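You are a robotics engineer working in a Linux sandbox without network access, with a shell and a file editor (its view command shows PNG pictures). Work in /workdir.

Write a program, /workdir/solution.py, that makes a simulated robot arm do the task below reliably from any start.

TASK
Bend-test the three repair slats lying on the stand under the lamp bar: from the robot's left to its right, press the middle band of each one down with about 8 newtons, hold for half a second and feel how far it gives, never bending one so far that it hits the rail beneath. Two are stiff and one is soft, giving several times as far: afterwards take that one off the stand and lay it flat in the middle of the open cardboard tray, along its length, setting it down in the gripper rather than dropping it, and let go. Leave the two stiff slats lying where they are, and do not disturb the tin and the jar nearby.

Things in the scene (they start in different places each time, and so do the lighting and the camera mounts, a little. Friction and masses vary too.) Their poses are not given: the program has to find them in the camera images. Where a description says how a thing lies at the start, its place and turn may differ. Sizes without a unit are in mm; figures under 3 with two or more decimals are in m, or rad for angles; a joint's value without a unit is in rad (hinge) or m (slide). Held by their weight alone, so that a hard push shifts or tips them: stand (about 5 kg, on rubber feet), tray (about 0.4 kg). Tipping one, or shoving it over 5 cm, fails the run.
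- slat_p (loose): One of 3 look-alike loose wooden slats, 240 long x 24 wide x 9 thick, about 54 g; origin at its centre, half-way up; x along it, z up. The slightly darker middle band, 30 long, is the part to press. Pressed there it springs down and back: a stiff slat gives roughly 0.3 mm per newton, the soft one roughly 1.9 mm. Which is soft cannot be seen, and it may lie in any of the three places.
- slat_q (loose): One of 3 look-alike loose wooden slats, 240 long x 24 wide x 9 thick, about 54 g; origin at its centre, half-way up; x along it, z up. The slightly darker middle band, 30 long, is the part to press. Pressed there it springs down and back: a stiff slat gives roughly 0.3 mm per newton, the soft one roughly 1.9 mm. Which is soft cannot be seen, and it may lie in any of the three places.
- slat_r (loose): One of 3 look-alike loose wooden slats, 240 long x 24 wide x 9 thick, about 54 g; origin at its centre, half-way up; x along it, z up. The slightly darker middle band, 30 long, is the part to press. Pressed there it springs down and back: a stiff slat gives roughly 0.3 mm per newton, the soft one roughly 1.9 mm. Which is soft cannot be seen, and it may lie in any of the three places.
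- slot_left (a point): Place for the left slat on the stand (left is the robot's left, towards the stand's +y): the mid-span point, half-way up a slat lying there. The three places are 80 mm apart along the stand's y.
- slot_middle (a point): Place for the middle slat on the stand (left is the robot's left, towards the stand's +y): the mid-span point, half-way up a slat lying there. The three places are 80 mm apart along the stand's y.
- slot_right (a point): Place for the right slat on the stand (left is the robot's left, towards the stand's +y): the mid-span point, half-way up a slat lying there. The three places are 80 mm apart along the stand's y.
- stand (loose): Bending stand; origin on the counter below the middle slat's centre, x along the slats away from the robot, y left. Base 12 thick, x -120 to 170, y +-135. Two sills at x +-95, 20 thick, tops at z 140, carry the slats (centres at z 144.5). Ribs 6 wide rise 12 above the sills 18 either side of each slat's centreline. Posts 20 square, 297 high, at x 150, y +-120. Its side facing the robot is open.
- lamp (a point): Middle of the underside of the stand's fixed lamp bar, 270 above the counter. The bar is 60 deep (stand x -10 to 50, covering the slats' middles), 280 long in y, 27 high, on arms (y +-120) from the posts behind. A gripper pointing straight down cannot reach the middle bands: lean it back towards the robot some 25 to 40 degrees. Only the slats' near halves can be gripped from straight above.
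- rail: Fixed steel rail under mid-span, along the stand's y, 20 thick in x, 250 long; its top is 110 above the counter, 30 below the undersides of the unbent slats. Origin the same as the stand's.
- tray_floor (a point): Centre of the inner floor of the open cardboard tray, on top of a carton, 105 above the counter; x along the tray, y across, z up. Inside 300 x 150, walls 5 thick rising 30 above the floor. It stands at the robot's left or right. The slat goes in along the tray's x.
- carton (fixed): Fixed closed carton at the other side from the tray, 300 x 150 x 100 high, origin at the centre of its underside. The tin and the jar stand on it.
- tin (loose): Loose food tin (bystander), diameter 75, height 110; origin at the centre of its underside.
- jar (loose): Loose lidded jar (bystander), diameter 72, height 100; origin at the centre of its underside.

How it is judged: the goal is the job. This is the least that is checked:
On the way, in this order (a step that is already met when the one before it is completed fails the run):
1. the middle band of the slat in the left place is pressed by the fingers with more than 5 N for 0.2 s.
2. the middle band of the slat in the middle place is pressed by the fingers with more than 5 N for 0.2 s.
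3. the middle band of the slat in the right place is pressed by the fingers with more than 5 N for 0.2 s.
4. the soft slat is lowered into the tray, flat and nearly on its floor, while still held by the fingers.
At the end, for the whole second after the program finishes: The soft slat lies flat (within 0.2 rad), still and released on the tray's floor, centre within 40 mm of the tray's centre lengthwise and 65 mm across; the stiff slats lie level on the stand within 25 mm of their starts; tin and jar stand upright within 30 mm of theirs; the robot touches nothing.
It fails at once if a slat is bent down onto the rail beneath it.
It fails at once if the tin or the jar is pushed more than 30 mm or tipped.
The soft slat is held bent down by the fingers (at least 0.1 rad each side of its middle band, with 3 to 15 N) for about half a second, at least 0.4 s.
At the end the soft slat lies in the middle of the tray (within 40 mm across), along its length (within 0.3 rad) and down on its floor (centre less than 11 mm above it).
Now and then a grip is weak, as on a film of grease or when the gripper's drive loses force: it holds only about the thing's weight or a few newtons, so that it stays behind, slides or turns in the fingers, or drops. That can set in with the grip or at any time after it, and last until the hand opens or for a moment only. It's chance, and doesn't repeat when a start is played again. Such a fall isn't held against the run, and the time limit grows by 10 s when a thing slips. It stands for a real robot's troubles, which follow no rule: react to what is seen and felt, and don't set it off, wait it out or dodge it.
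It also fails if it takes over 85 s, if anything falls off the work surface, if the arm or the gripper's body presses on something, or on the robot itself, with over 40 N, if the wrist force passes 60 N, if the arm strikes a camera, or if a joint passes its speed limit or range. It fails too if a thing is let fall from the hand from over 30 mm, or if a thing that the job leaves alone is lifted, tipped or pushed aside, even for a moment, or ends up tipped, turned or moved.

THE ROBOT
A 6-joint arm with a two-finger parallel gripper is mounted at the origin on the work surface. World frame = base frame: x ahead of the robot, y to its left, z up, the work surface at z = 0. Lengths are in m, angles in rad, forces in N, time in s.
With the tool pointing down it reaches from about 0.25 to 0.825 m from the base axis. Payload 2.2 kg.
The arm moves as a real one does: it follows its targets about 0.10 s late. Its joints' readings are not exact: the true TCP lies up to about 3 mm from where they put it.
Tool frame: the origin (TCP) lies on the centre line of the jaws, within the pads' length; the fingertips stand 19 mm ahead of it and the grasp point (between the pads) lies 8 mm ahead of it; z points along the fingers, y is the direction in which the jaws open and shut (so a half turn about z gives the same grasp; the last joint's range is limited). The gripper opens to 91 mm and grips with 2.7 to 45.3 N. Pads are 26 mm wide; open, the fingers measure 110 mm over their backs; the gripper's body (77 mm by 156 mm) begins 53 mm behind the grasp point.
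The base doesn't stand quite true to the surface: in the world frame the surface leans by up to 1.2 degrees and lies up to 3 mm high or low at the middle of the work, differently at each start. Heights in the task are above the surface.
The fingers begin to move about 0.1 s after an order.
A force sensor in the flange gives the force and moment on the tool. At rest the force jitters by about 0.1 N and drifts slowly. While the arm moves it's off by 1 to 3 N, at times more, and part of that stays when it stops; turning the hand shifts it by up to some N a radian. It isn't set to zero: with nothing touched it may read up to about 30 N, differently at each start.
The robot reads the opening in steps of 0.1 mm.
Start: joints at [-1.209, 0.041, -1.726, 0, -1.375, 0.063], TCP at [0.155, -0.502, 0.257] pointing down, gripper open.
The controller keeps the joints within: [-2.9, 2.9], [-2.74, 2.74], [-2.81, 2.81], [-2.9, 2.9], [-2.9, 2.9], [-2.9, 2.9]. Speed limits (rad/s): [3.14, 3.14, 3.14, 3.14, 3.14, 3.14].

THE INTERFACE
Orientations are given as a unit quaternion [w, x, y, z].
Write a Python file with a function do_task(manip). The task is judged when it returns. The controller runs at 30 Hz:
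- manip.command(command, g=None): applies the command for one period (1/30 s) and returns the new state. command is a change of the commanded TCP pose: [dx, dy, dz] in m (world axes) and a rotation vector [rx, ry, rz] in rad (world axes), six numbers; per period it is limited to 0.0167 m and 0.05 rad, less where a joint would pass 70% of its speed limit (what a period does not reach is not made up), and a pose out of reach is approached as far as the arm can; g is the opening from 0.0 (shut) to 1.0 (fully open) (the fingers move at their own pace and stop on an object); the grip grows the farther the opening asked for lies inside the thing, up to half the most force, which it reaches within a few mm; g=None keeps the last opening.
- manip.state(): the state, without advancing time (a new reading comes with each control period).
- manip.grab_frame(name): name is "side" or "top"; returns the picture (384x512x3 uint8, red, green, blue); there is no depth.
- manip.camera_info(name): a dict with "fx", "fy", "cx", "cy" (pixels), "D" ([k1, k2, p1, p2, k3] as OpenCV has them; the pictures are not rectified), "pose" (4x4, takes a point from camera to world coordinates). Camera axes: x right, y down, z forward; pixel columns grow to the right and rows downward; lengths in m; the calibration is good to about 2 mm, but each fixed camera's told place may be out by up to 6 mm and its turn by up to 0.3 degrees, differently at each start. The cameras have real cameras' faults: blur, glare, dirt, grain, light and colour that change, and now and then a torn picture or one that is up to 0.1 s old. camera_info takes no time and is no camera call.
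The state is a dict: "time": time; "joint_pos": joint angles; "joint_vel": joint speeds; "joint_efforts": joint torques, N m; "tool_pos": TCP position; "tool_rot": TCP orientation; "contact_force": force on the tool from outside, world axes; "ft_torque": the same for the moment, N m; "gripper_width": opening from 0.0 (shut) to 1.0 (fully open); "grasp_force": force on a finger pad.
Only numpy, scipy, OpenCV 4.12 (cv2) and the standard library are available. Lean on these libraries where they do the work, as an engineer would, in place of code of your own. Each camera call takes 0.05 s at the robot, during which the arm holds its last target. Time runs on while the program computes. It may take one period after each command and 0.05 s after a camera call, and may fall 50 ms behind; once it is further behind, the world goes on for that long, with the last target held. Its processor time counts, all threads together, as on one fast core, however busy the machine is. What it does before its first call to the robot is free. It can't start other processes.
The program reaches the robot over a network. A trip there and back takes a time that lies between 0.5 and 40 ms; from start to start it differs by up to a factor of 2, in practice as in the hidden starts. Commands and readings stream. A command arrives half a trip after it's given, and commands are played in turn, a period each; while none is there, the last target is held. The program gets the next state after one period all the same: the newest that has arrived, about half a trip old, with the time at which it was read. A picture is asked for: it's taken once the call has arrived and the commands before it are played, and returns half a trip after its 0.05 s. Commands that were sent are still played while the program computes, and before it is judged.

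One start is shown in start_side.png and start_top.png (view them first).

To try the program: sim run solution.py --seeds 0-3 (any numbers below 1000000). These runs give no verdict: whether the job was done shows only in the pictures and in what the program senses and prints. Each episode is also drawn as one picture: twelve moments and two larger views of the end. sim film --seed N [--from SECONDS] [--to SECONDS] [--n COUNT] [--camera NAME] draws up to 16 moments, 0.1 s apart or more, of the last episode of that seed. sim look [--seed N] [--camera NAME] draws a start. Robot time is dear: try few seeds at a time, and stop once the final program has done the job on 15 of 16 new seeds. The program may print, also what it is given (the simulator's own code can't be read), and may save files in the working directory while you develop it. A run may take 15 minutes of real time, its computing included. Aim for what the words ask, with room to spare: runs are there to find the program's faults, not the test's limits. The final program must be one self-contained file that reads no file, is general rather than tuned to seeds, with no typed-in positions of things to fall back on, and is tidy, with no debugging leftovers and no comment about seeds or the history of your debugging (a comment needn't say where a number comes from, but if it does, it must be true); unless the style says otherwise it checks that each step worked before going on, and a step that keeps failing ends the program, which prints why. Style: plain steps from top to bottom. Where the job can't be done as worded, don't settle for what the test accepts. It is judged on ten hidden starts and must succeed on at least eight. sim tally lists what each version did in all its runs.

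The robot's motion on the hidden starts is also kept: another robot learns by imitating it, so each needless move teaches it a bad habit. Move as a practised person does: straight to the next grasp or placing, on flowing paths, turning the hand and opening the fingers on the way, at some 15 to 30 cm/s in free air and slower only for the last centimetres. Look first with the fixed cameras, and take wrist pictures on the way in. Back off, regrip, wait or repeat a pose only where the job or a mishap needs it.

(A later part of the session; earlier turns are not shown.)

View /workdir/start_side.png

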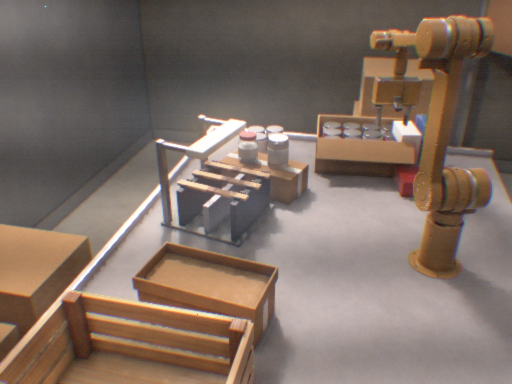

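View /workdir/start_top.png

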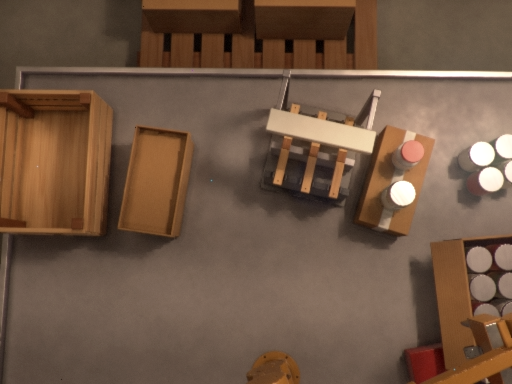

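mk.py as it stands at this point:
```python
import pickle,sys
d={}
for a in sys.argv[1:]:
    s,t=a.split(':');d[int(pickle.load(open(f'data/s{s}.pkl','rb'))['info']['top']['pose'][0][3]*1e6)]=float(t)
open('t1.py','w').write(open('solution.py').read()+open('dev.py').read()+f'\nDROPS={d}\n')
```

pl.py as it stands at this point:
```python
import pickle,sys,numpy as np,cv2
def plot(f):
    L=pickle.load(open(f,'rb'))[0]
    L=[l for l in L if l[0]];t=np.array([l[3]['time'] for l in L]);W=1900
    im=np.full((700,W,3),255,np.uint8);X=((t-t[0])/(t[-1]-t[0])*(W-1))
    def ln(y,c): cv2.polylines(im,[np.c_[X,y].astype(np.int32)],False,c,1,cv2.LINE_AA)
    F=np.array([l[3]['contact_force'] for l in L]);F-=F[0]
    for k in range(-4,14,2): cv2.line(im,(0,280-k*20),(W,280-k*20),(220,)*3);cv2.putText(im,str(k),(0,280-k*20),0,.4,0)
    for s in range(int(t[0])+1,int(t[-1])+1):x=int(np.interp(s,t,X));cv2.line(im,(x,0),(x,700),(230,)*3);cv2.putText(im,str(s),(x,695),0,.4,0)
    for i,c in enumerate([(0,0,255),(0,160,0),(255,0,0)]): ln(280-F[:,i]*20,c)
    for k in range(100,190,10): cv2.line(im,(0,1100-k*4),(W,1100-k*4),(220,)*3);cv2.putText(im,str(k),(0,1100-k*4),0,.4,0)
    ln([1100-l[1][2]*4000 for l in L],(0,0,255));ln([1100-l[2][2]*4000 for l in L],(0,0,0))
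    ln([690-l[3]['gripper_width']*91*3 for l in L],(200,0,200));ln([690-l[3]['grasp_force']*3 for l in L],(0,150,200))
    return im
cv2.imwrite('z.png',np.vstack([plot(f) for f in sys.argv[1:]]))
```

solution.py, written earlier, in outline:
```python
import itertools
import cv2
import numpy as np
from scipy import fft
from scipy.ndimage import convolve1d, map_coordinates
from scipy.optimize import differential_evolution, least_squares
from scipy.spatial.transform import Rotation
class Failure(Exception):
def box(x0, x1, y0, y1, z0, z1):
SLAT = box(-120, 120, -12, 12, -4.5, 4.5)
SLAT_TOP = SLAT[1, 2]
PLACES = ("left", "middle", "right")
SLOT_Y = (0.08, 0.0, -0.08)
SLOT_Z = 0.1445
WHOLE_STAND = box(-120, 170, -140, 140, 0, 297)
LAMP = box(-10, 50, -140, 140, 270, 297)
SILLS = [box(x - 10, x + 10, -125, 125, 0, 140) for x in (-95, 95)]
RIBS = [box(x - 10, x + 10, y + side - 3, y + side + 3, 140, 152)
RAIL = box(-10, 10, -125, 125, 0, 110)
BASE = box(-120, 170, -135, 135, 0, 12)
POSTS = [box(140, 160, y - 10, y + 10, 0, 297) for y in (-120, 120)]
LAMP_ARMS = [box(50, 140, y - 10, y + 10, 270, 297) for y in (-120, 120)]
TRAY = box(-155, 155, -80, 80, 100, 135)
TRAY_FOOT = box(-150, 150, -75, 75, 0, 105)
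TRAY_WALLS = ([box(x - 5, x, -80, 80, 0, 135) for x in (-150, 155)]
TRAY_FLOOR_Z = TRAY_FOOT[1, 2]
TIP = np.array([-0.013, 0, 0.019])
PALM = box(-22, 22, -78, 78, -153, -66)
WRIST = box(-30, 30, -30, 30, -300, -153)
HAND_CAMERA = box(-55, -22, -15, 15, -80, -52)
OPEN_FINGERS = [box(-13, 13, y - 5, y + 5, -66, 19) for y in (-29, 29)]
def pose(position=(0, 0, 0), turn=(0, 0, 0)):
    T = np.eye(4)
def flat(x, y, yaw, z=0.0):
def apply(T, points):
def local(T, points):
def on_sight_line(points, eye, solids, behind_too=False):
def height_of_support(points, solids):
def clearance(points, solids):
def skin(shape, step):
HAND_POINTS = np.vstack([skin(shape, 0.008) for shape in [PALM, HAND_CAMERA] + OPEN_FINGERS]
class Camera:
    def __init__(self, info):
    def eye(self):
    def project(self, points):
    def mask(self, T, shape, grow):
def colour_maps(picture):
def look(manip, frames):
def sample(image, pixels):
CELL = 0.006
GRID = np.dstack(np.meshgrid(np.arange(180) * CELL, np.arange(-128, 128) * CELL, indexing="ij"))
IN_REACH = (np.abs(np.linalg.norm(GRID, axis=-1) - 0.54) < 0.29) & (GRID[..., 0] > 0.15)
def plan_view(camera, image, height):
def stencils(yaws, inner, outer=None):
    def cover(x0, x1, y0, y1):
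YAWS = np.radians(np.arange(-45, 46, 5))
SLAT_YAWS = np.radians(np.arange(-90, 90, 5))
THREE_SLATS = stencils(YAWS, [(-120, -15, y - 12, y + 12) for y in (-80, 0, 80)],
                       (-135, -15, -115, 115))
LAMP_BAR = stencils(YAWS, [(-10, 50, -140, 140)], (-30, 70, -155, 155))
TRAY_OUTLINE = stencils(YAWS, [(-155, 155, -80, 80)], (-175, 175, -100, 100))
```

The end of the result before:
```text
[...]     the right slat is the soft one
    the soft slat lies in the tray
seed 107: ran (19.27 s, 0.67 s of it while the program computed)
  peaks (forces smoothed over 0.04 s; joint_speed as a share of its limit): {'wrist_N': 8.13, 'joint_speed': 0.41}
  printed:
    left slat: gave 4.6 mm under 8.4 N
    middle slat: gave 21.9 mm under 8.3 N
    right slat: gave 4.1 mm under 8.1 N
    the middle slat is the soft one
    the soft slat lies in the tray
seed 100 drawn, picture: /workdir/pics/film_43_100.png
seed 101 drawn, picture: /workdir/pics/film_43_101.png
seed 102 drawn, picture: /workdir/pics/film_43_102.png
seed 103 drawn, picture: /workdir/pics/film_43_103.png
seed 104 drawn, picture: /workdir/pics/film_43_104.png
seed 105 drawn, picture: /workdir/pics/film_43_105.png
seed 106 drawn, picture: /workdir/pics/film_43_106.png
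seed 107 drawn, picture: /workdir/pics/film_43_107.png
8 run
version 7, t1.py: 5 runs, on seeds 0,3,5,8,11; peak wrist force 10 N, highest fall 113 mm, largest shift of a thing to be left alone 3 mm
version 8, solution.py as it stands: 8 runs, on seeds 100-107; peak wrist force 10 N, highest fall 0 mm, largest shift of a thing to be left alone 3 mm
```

```bash
cd /workdir; sim run solution.py --seeds 108-115 | grep -v "is the soft"; sim tally | tail -1; python3 - <<'E'
import cv2,glob,numpy as np
for h in range(2):
    o=[cv2.resize(cv2.imread(sorted(glob.glob(f'pics/film_*_{s}.png'))[-1])[675:],None,fx=.8,fy=.8,interpolation=cv2.INTER_AREA) for s in range(100+8*h,108+8*h)]
    cv2.imwrite(f'end{h}.png',np.vstack([np.hstack(o[i:i+2]) for i in range(0,8,2)]))
E
sim film --seed 107 --from 6.5 --to 19 --n 16 --camera side
```

View /workdir/end0.png

View /workdir/end1.png

```text
seed 108: ran (19.07 s, 0.71 s of it while the program computed)
  peaks (forces smoothed over 0.04 s; joint_speed as a share of its limit): {'wrist_N': 9.1, 'joint_speed': 0.41}
  printed:
    left slat: gave 4.8 mm under 9.1 N
    middle slat: gave 21.0 mm under 7.6 N
    right slat: gave 4.3 mm under 9.1 N
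    the soft slat lies in the tray
seed 109: ran (19.69 s, 0.68 s of it while the program computed)
  peaks (forces smoothed over 0.04 s; joint_speed as a share of its limit): {'wrist_N': 8.59, 'joint_speed': 0.41}
  printed:
    left slat: gave 4.1 mm under 7.6 N
    middle slat: gave 22.9 mm under 7.9 N
    right slat: gave 4.0 mm under 8.1 N
    the soft slat lies in the tray
seed 110: ran (47.2 s, 2.07 s of it while the program computed)
  peaks (forces smoothed over 0.04 s; joint_speed as a share of its limit): {'wrist_N': 9.89, 'joint_speed': 0.46}
  printed:
    left slat: gave 4.7 mm under 8.6 N
    middle slat: gave 4.2 mm under 8.7 N
    right slat: gave 21.7 mm under 8.1 N
    the slat is not seen in its place
    the slat is not in the fingers
    the slat is not in the fingers
    the slat is not in the fingers
    Stopped: the soft slat could not be laid in the tray in four tries
seed 111: ran (18.67 s, 0.71 s of it while the program computed)
  peaks (forces smoothed over 0.04 s; joint_speed as a share of its limit): {'wrist_N': 9.17, 'joint_speed': 0.21}
  printed:
    left slat: gave 4.5 mm under 8.8 N
    middle slat: gave 20.5 mm under 8.2 N
    right slat: gave 4.1 mm under 8.1 N
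    the soft slat lies in the tray
seed 112: ran (20.57 s, 0.68 s of it while the program computed)
  peaks (forces smoothed over 0.04 s; joint_speed as a share of its limit): {'wrist_N': 8.36, 'joint_speed': 0.43}
  printed:
    left slat: gave 4.2 mm under 7.5 N
    middle slat: gave 3.5 mm under 7.6 N
    right slat: gave 20.8 mm under 7.8 N
    the soft slat lies in the tray
seed 113: ran (19.28 s, 0.71 s of it while the program computed)
  peaks (forces smoothed over 0.04 s; joint_speed as a share of its limit): {'wrist_N': 8.6, 'joint_speed': 0.33}
  printed:
    left slat: gave 20.2 mm under 8.0 N
    middle slat: gave 3.6 mm under 7.8 N
    right slat: gave 4.1 mm under 8.0 N
    the soft slat lies in the tray
seed 114: ran (20.74 s, 0.56 s of it while the program computed)
  peaks (forces smoothed over 0.04 s; joint_speed as a share of its limit): {'wrist_N': 9.34, 'joint_speed': 0.22}
  printed:
    left slat: gave 22.3 mm under 7.9 N
    middle slat: gave 3.8 mm under 7.4 N
    right slat: gave 4.8 mm under 8.6 N
    the soft slat lies in the tray
seed 115: ran (19.81 s, 0.74 s of it while the program computed)
  peaks (forces smoothed over 0.04 s; joint_speed as a share of its limit): {'wrist_N': 8.21, 'joint_speed': 0.23}
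  printed:
    left slat: gave 4.7 mm under 7.6 N
    middle slat: gave 20.5 mm under 7.3 N
    right slat: gave 3.8 mm under 8.2 N
    the soft slat lies in the tray
seed 108 drawn, picture: /workdir/pics/film_51_108.png
seed 109 drawn, picture: /workdir/pics/film_51_109.png
seed 110 drawn, picture: /workdir/pics/film_51_110.png
seed 111 drawn, picture: /workdir/pics/film_51_111.png
seed 112 drawn, picture: /workdir/pics/film_51_112.png
seed 113 drawn, picture: /workdir/pics/film_51_113.png
seed 114 drawn, picture: /workdir/pics/film_51_114.png
seed 115 drawn, picture: /workdir/pics/film_51_115.png
8 run
version 8, solution.py as it stands: 16 runs, on seeds 100-115; peak wrist force 10 N, highest fall 0 mm, largest shift of a thing to be left alone 3 mm
picture: /workdir/pics/part_0_107.png
```

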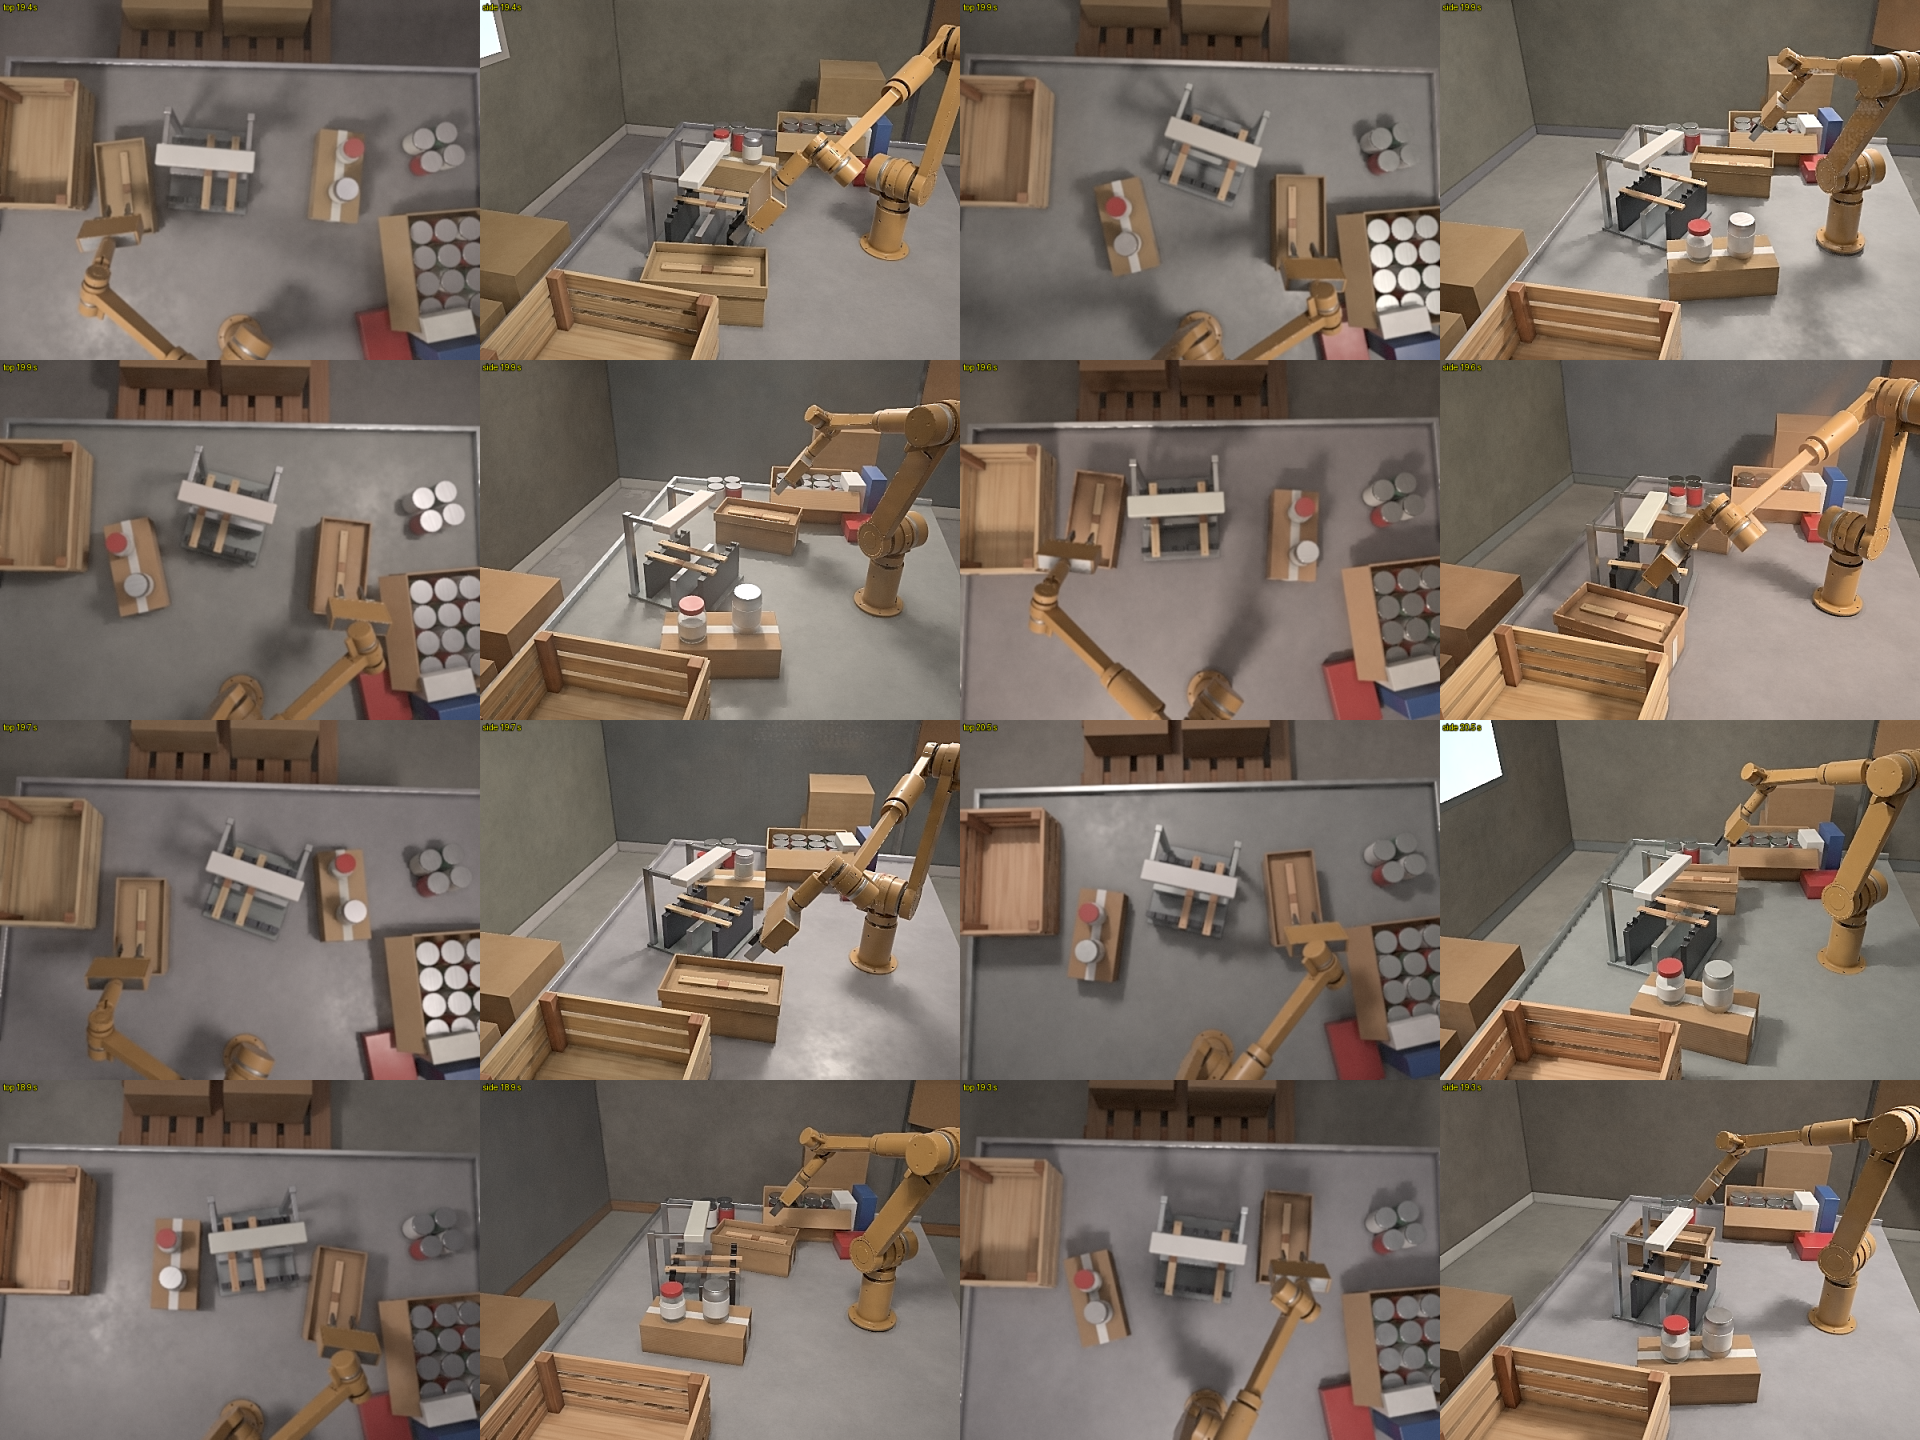

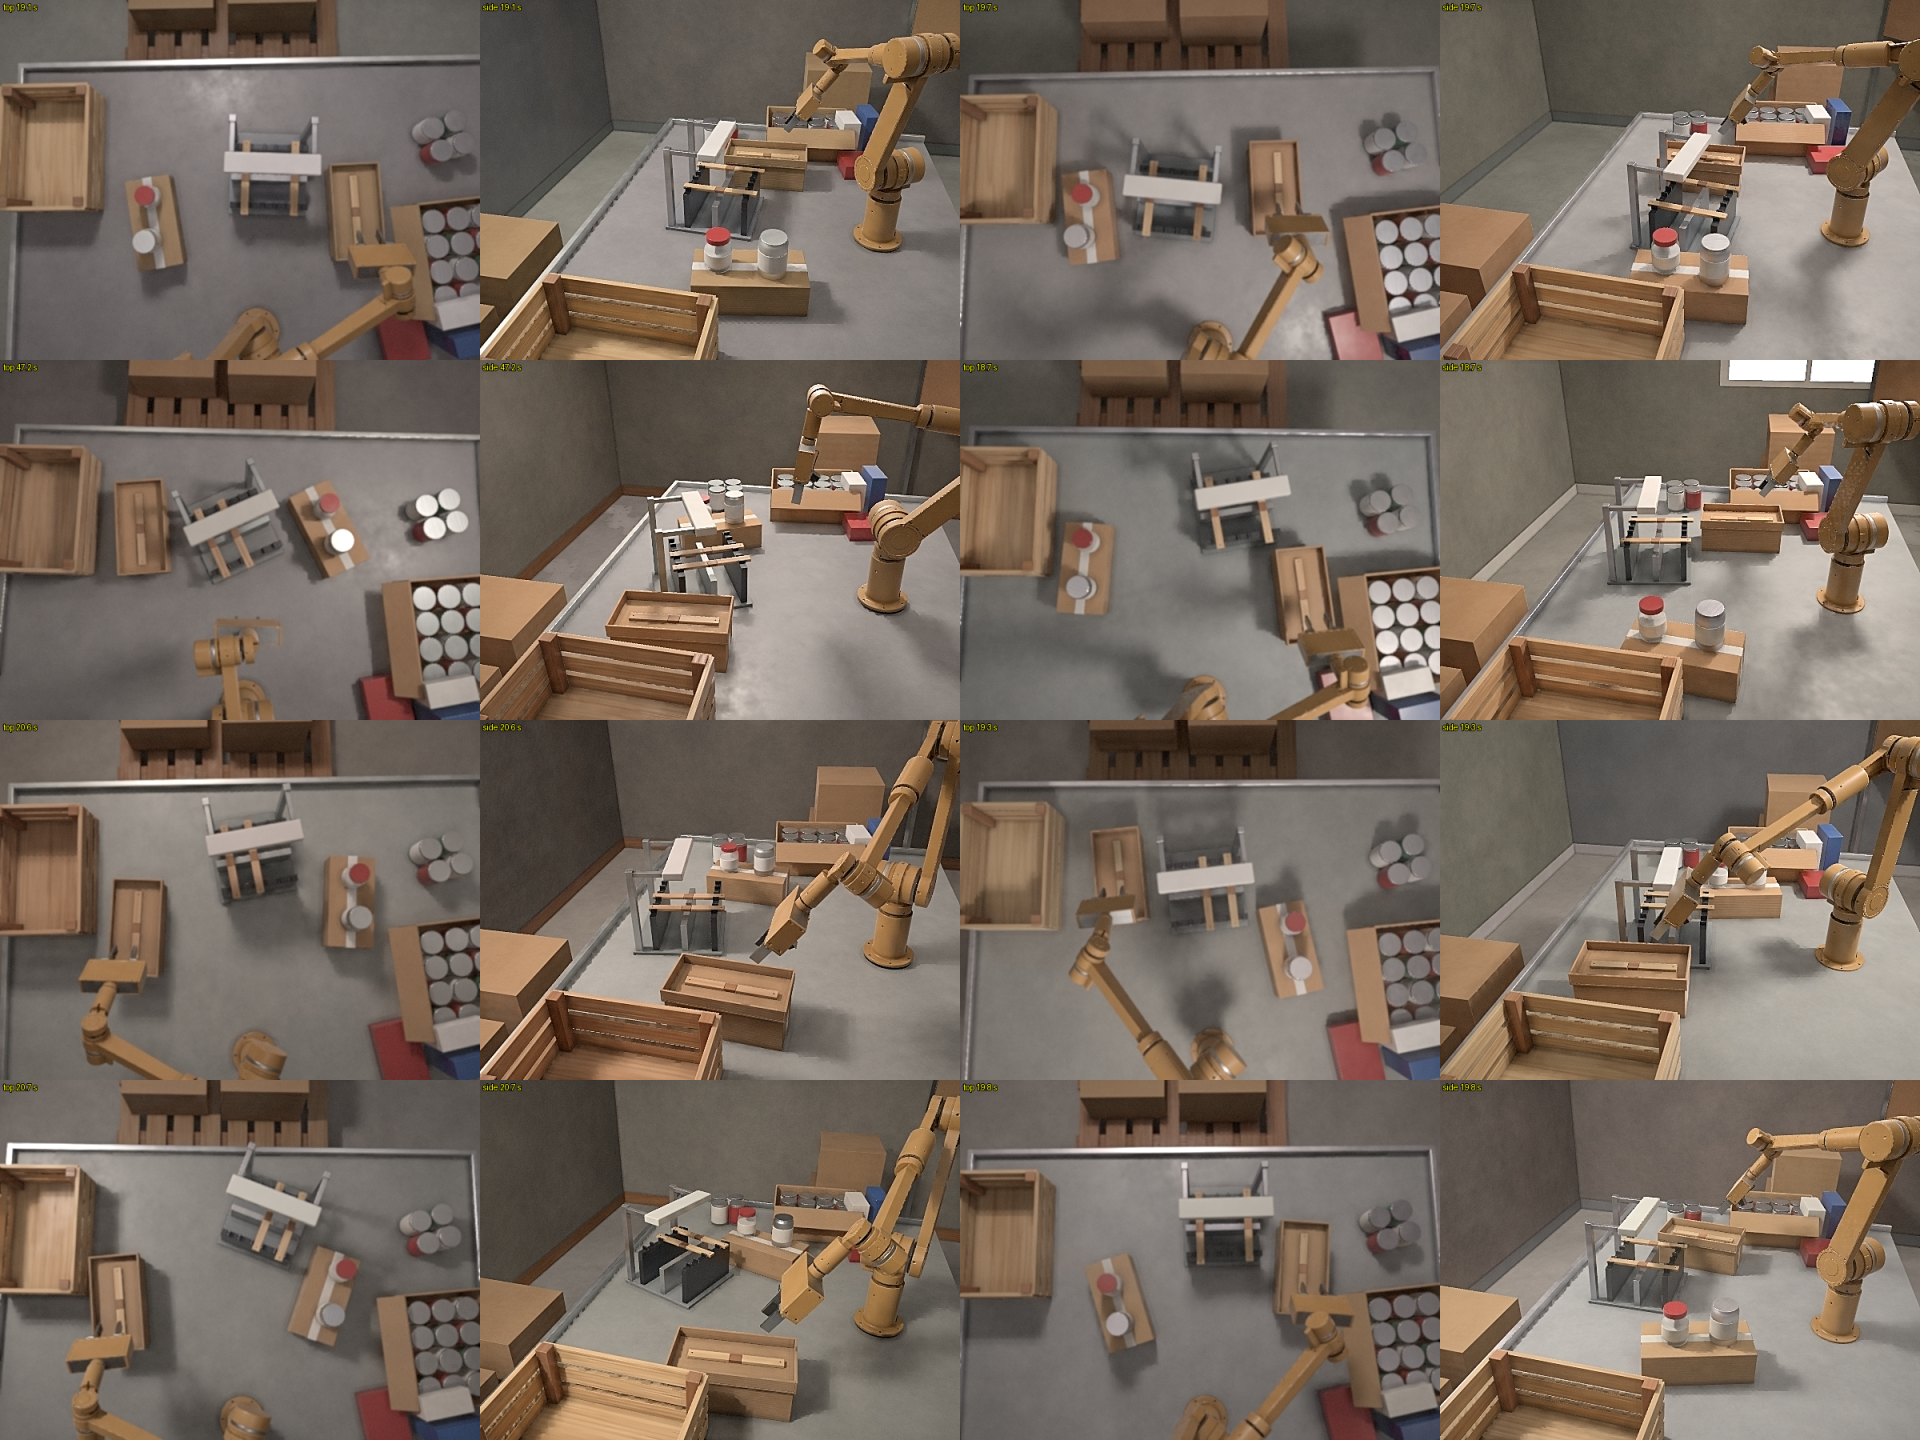

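```bash
cd /workdir; python3 mk.py; sim run t1.py --seeds 110 | tee l.txt; python3 fv.py $(grep -oP 'key \K\d+' l.txt)
```

View /workdir/z2.png

```text
seed 110: ran (47.34 s, 2.24 s of it while the program computed)
  peaks (forces smoothed over 0.04 s; joint_speed as a share of its limit): {'wrist_N': 17.67, 'joint_speed': 0.46}
  printed:
    left slat: gave 4.9 mm under 8.7 N
      shift [0.  5.1 2.1] middle slat: gave 4.3 mm under 8.7 N
      shift [3.5 1.2 0.6] right slat: gave 21.2 mm under 7.8 N
      shift [1.6 0.4 0.3] the right slat is the soft one
    carry at 13.1 [0.    0.611]
    found: tray [ 39.   0. 134.] stand [183. 260. 134.] dir [1.   0.03 0.05]
    the slat is not seen in its place
    found: tray [-32.   2. 125.] stand [118. 286. 125.] dir [ 0.99  0.04 -0.13]
    the slat is not in the fingers
    found: tray [-32.   2. 125.] stand [118. 286. 125.] dir [ 0.99  0.04 -0.13]
    the slat is not in the fingers
    found: tray [-32.   2. 125.] stand [117. 286. 125.] dir [ 0.99  0.04 -0.13]
    the slat is not in the fingers
    found: tray [-32.   2. 125.] stand [117. 286. 125.] dir [ 0.99  0.04 -0.12]
    Stopped: the soft slat could not be laid in the tray in four tries
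    key 320311
seed 110 drawn, picture: /workdir/pics/film_52_110.png
1 run
320311 0.9 [ 39.   0. 134.]
320311 0.62 [-32.   2. 125.]
320311 0.62 [-32.   2. 125.]
```

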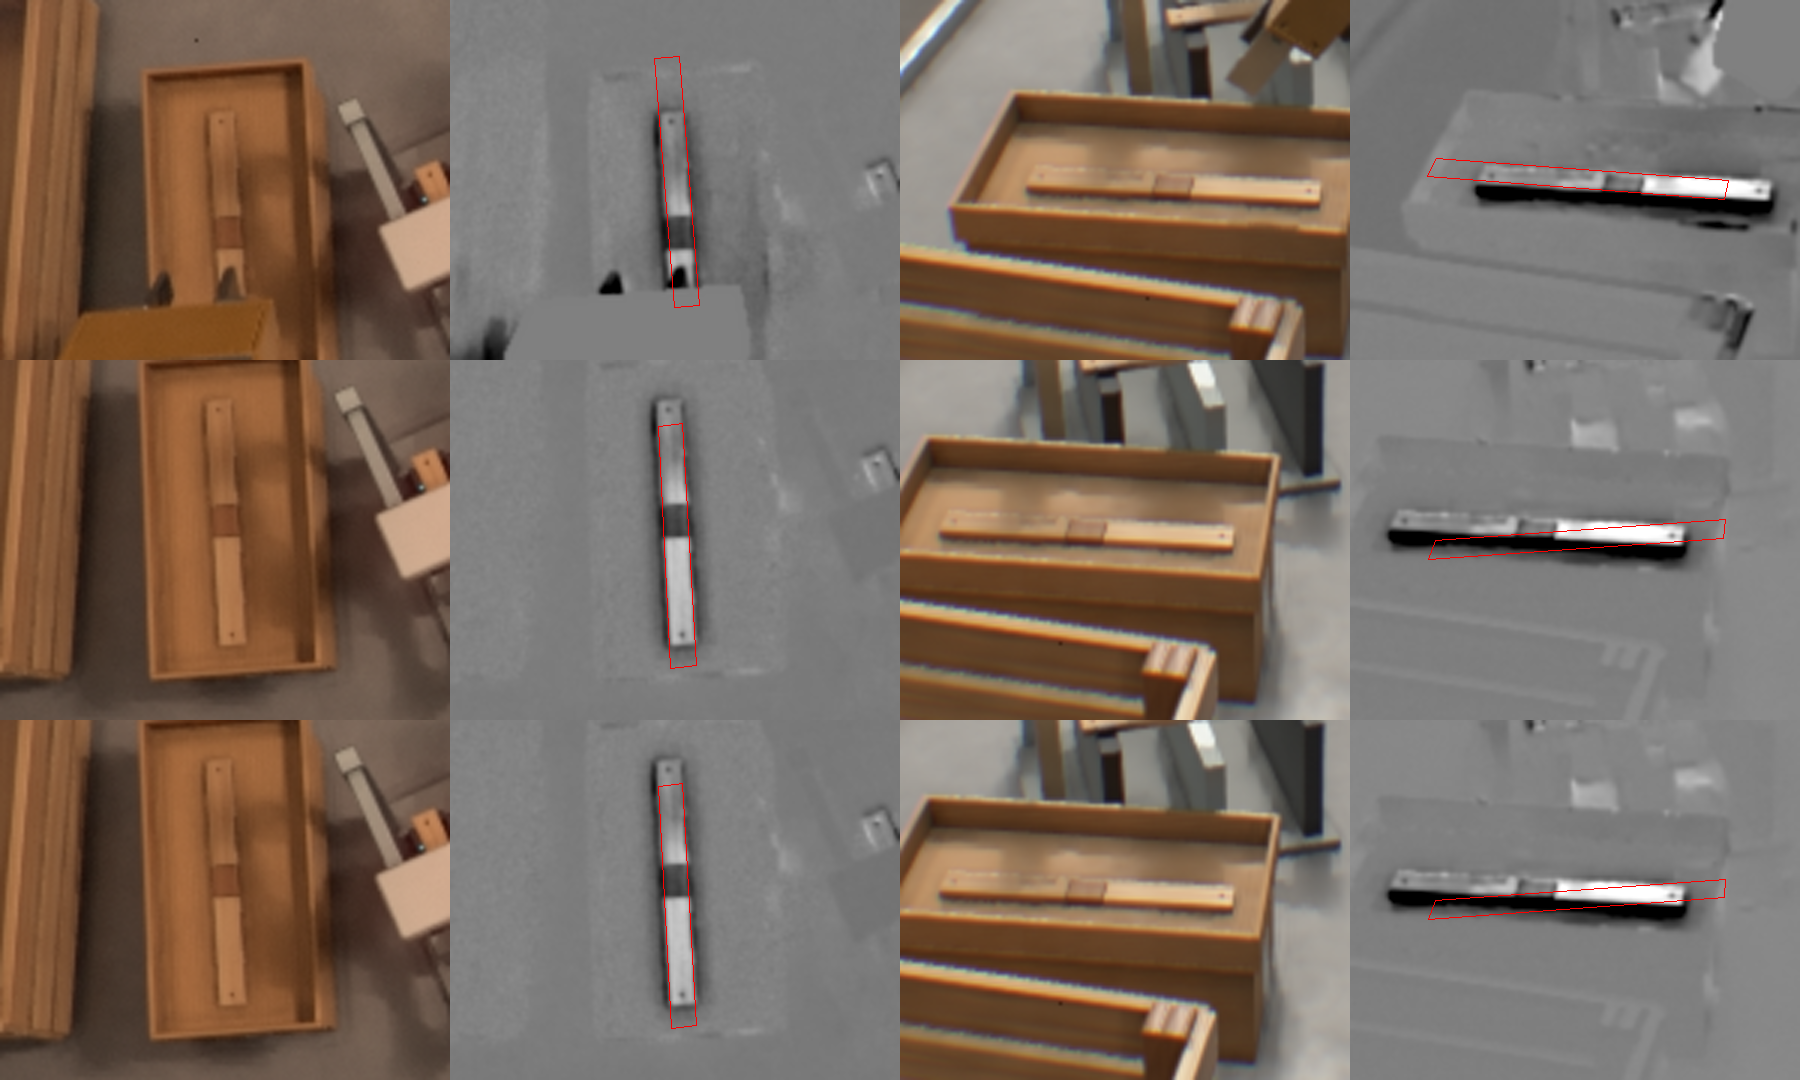

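```bash
cd /workdir; cat > sv.py <<'E'
import pickle,sys
from solution import *
np.set_printoptions(suppress=True,linewidth=220,precision=1)
mp=lambda fr:{n:colour_maps(np.mean([f for m,f in fr if m==n],0)) for n in('top','side')}
def draw(sc,fr,n,cen,keys,k=4,w=110,h=90):
    c=sc.cameras[n];u,v=c.project(cen).astype(int)
    a=np.pad(np.mean([f for m,f in fr if m==n],0).astype(np.uint8)[:,:,::-1],((200,200),(200,200),(0,0)))
    a=cv2.resize(a[v+200-h:v+200+h,u+200-w:u+200+w],None,fx=k,fy=k,interpolation=cv2.INTER_CUBIC)
    f=lambda p:tuple(((p-[u-w,v-h]+.5)*k-.5).round().astype(int))
    for key in keys:
        P,F,N=sc.edges[n,key]
        for p,q in zip(c.project(apply(sc[key],P)),F): cv2.circle(a,f(q),1,(0,0,255),-1);cv2.circle(a,f(p),1,(255,0,0),-1)
    return a
def build(k):
    L,S,info,F,C=pickle.load(open(f'runs/{k}.pkl','rb'))
    sc=Scene({n:Camera(info[n]) for n in('top','side')},mp(S[:6]),tool_pose(L[0][1]))
    return sc,L,S,C
if __name__=='__main__':
    sc,L,S,C=build(sys.argv[1]);print(sc.values*1e3)
    cen=(sc['stand'][:3,3]+sc['tray'][:3,3])/2+[0,0,.15];keys=[*PLACES,'stand','tray']
    o=[np.hstack([draw(sc,S[:6],n,cen,keys) for n in sc.cameras])]
    for i,p in enumerate(PLACES):
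        fr=S[6+2*i:8+2*i];sc.align_with_hand(mp(fr),C['scene'][1]['hand at '+p],p,C['scene'][1][p][2,3]+SLAT_TOP);print(sc.values*1e3)
    o.append(np.hstack([draw(sc,S[:6],n,cen,keys) for n in sc.cameras]))
    o.append(np.hstack([np.hstack([draw(sc,S[6+2*i:8+2*i],n,apply(sc['hand at '+p],[0,0,-.1]),['hand at '+p],4,36,45) for n in sc.cameras]) for i,p in enumerate(PLACES)]+[np.zeros((360,32,3),np.uint8)]))
    cv2.imwrite('z2.png',np.vstack(o))
E
python3 sv.py 320311; python3 pl.py runs/320311.pkl
```

View /workdir/z2.png

View /workdir/z.png

```text
[ -1.3  12.2  -1.8 547.6  46.6 446.  562.5 355.7  99.6  -0.9   0.    4.1  -2.1  -1.1   3.9  -1.9  -0.9   0.1  -1.2   1.   -1.1   0.   -1.3   1.5  -0.9  -1.9   0.7   2.7  -1.5  -1.8]
[  0.6  16.5  -1.2 547.5  52.4 446.6 561.9 360.6 100.4  -0.9  -0.2   4.   -2.1  -1.2   4.   -1.8  -0.9   0.2  -3.7   0.7  -1.4   0.1  -3.2   1.2  -1.6  -1.8  -0.1   2.7  -1.9  -1.4]
[  1.3  12.4  -4.9 551.7  52.6 447.  565.9 361.8 100.2  -0.8   0.3   3.8  -2.   -0.7   4.   -1.8  -0.4   0.1  -4.6  -1.1  -1.3   1.5  -3.4   0.8  -3.4  -2.1  -0.9   2.8  -3.   -1.3]
[  1.5   9.5  -6.  553.5  52.4 447.8 567.5 362.1 101.   -0.7   0.5   4.1  -2.   -0.4   4.   -1.8  -0.2   0.1  -4.9  -1.9  -1.2   2.1  -3.4  -0.2  -4.1  -2.1  -0.5   2.4  -3.5  -1.2]
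```

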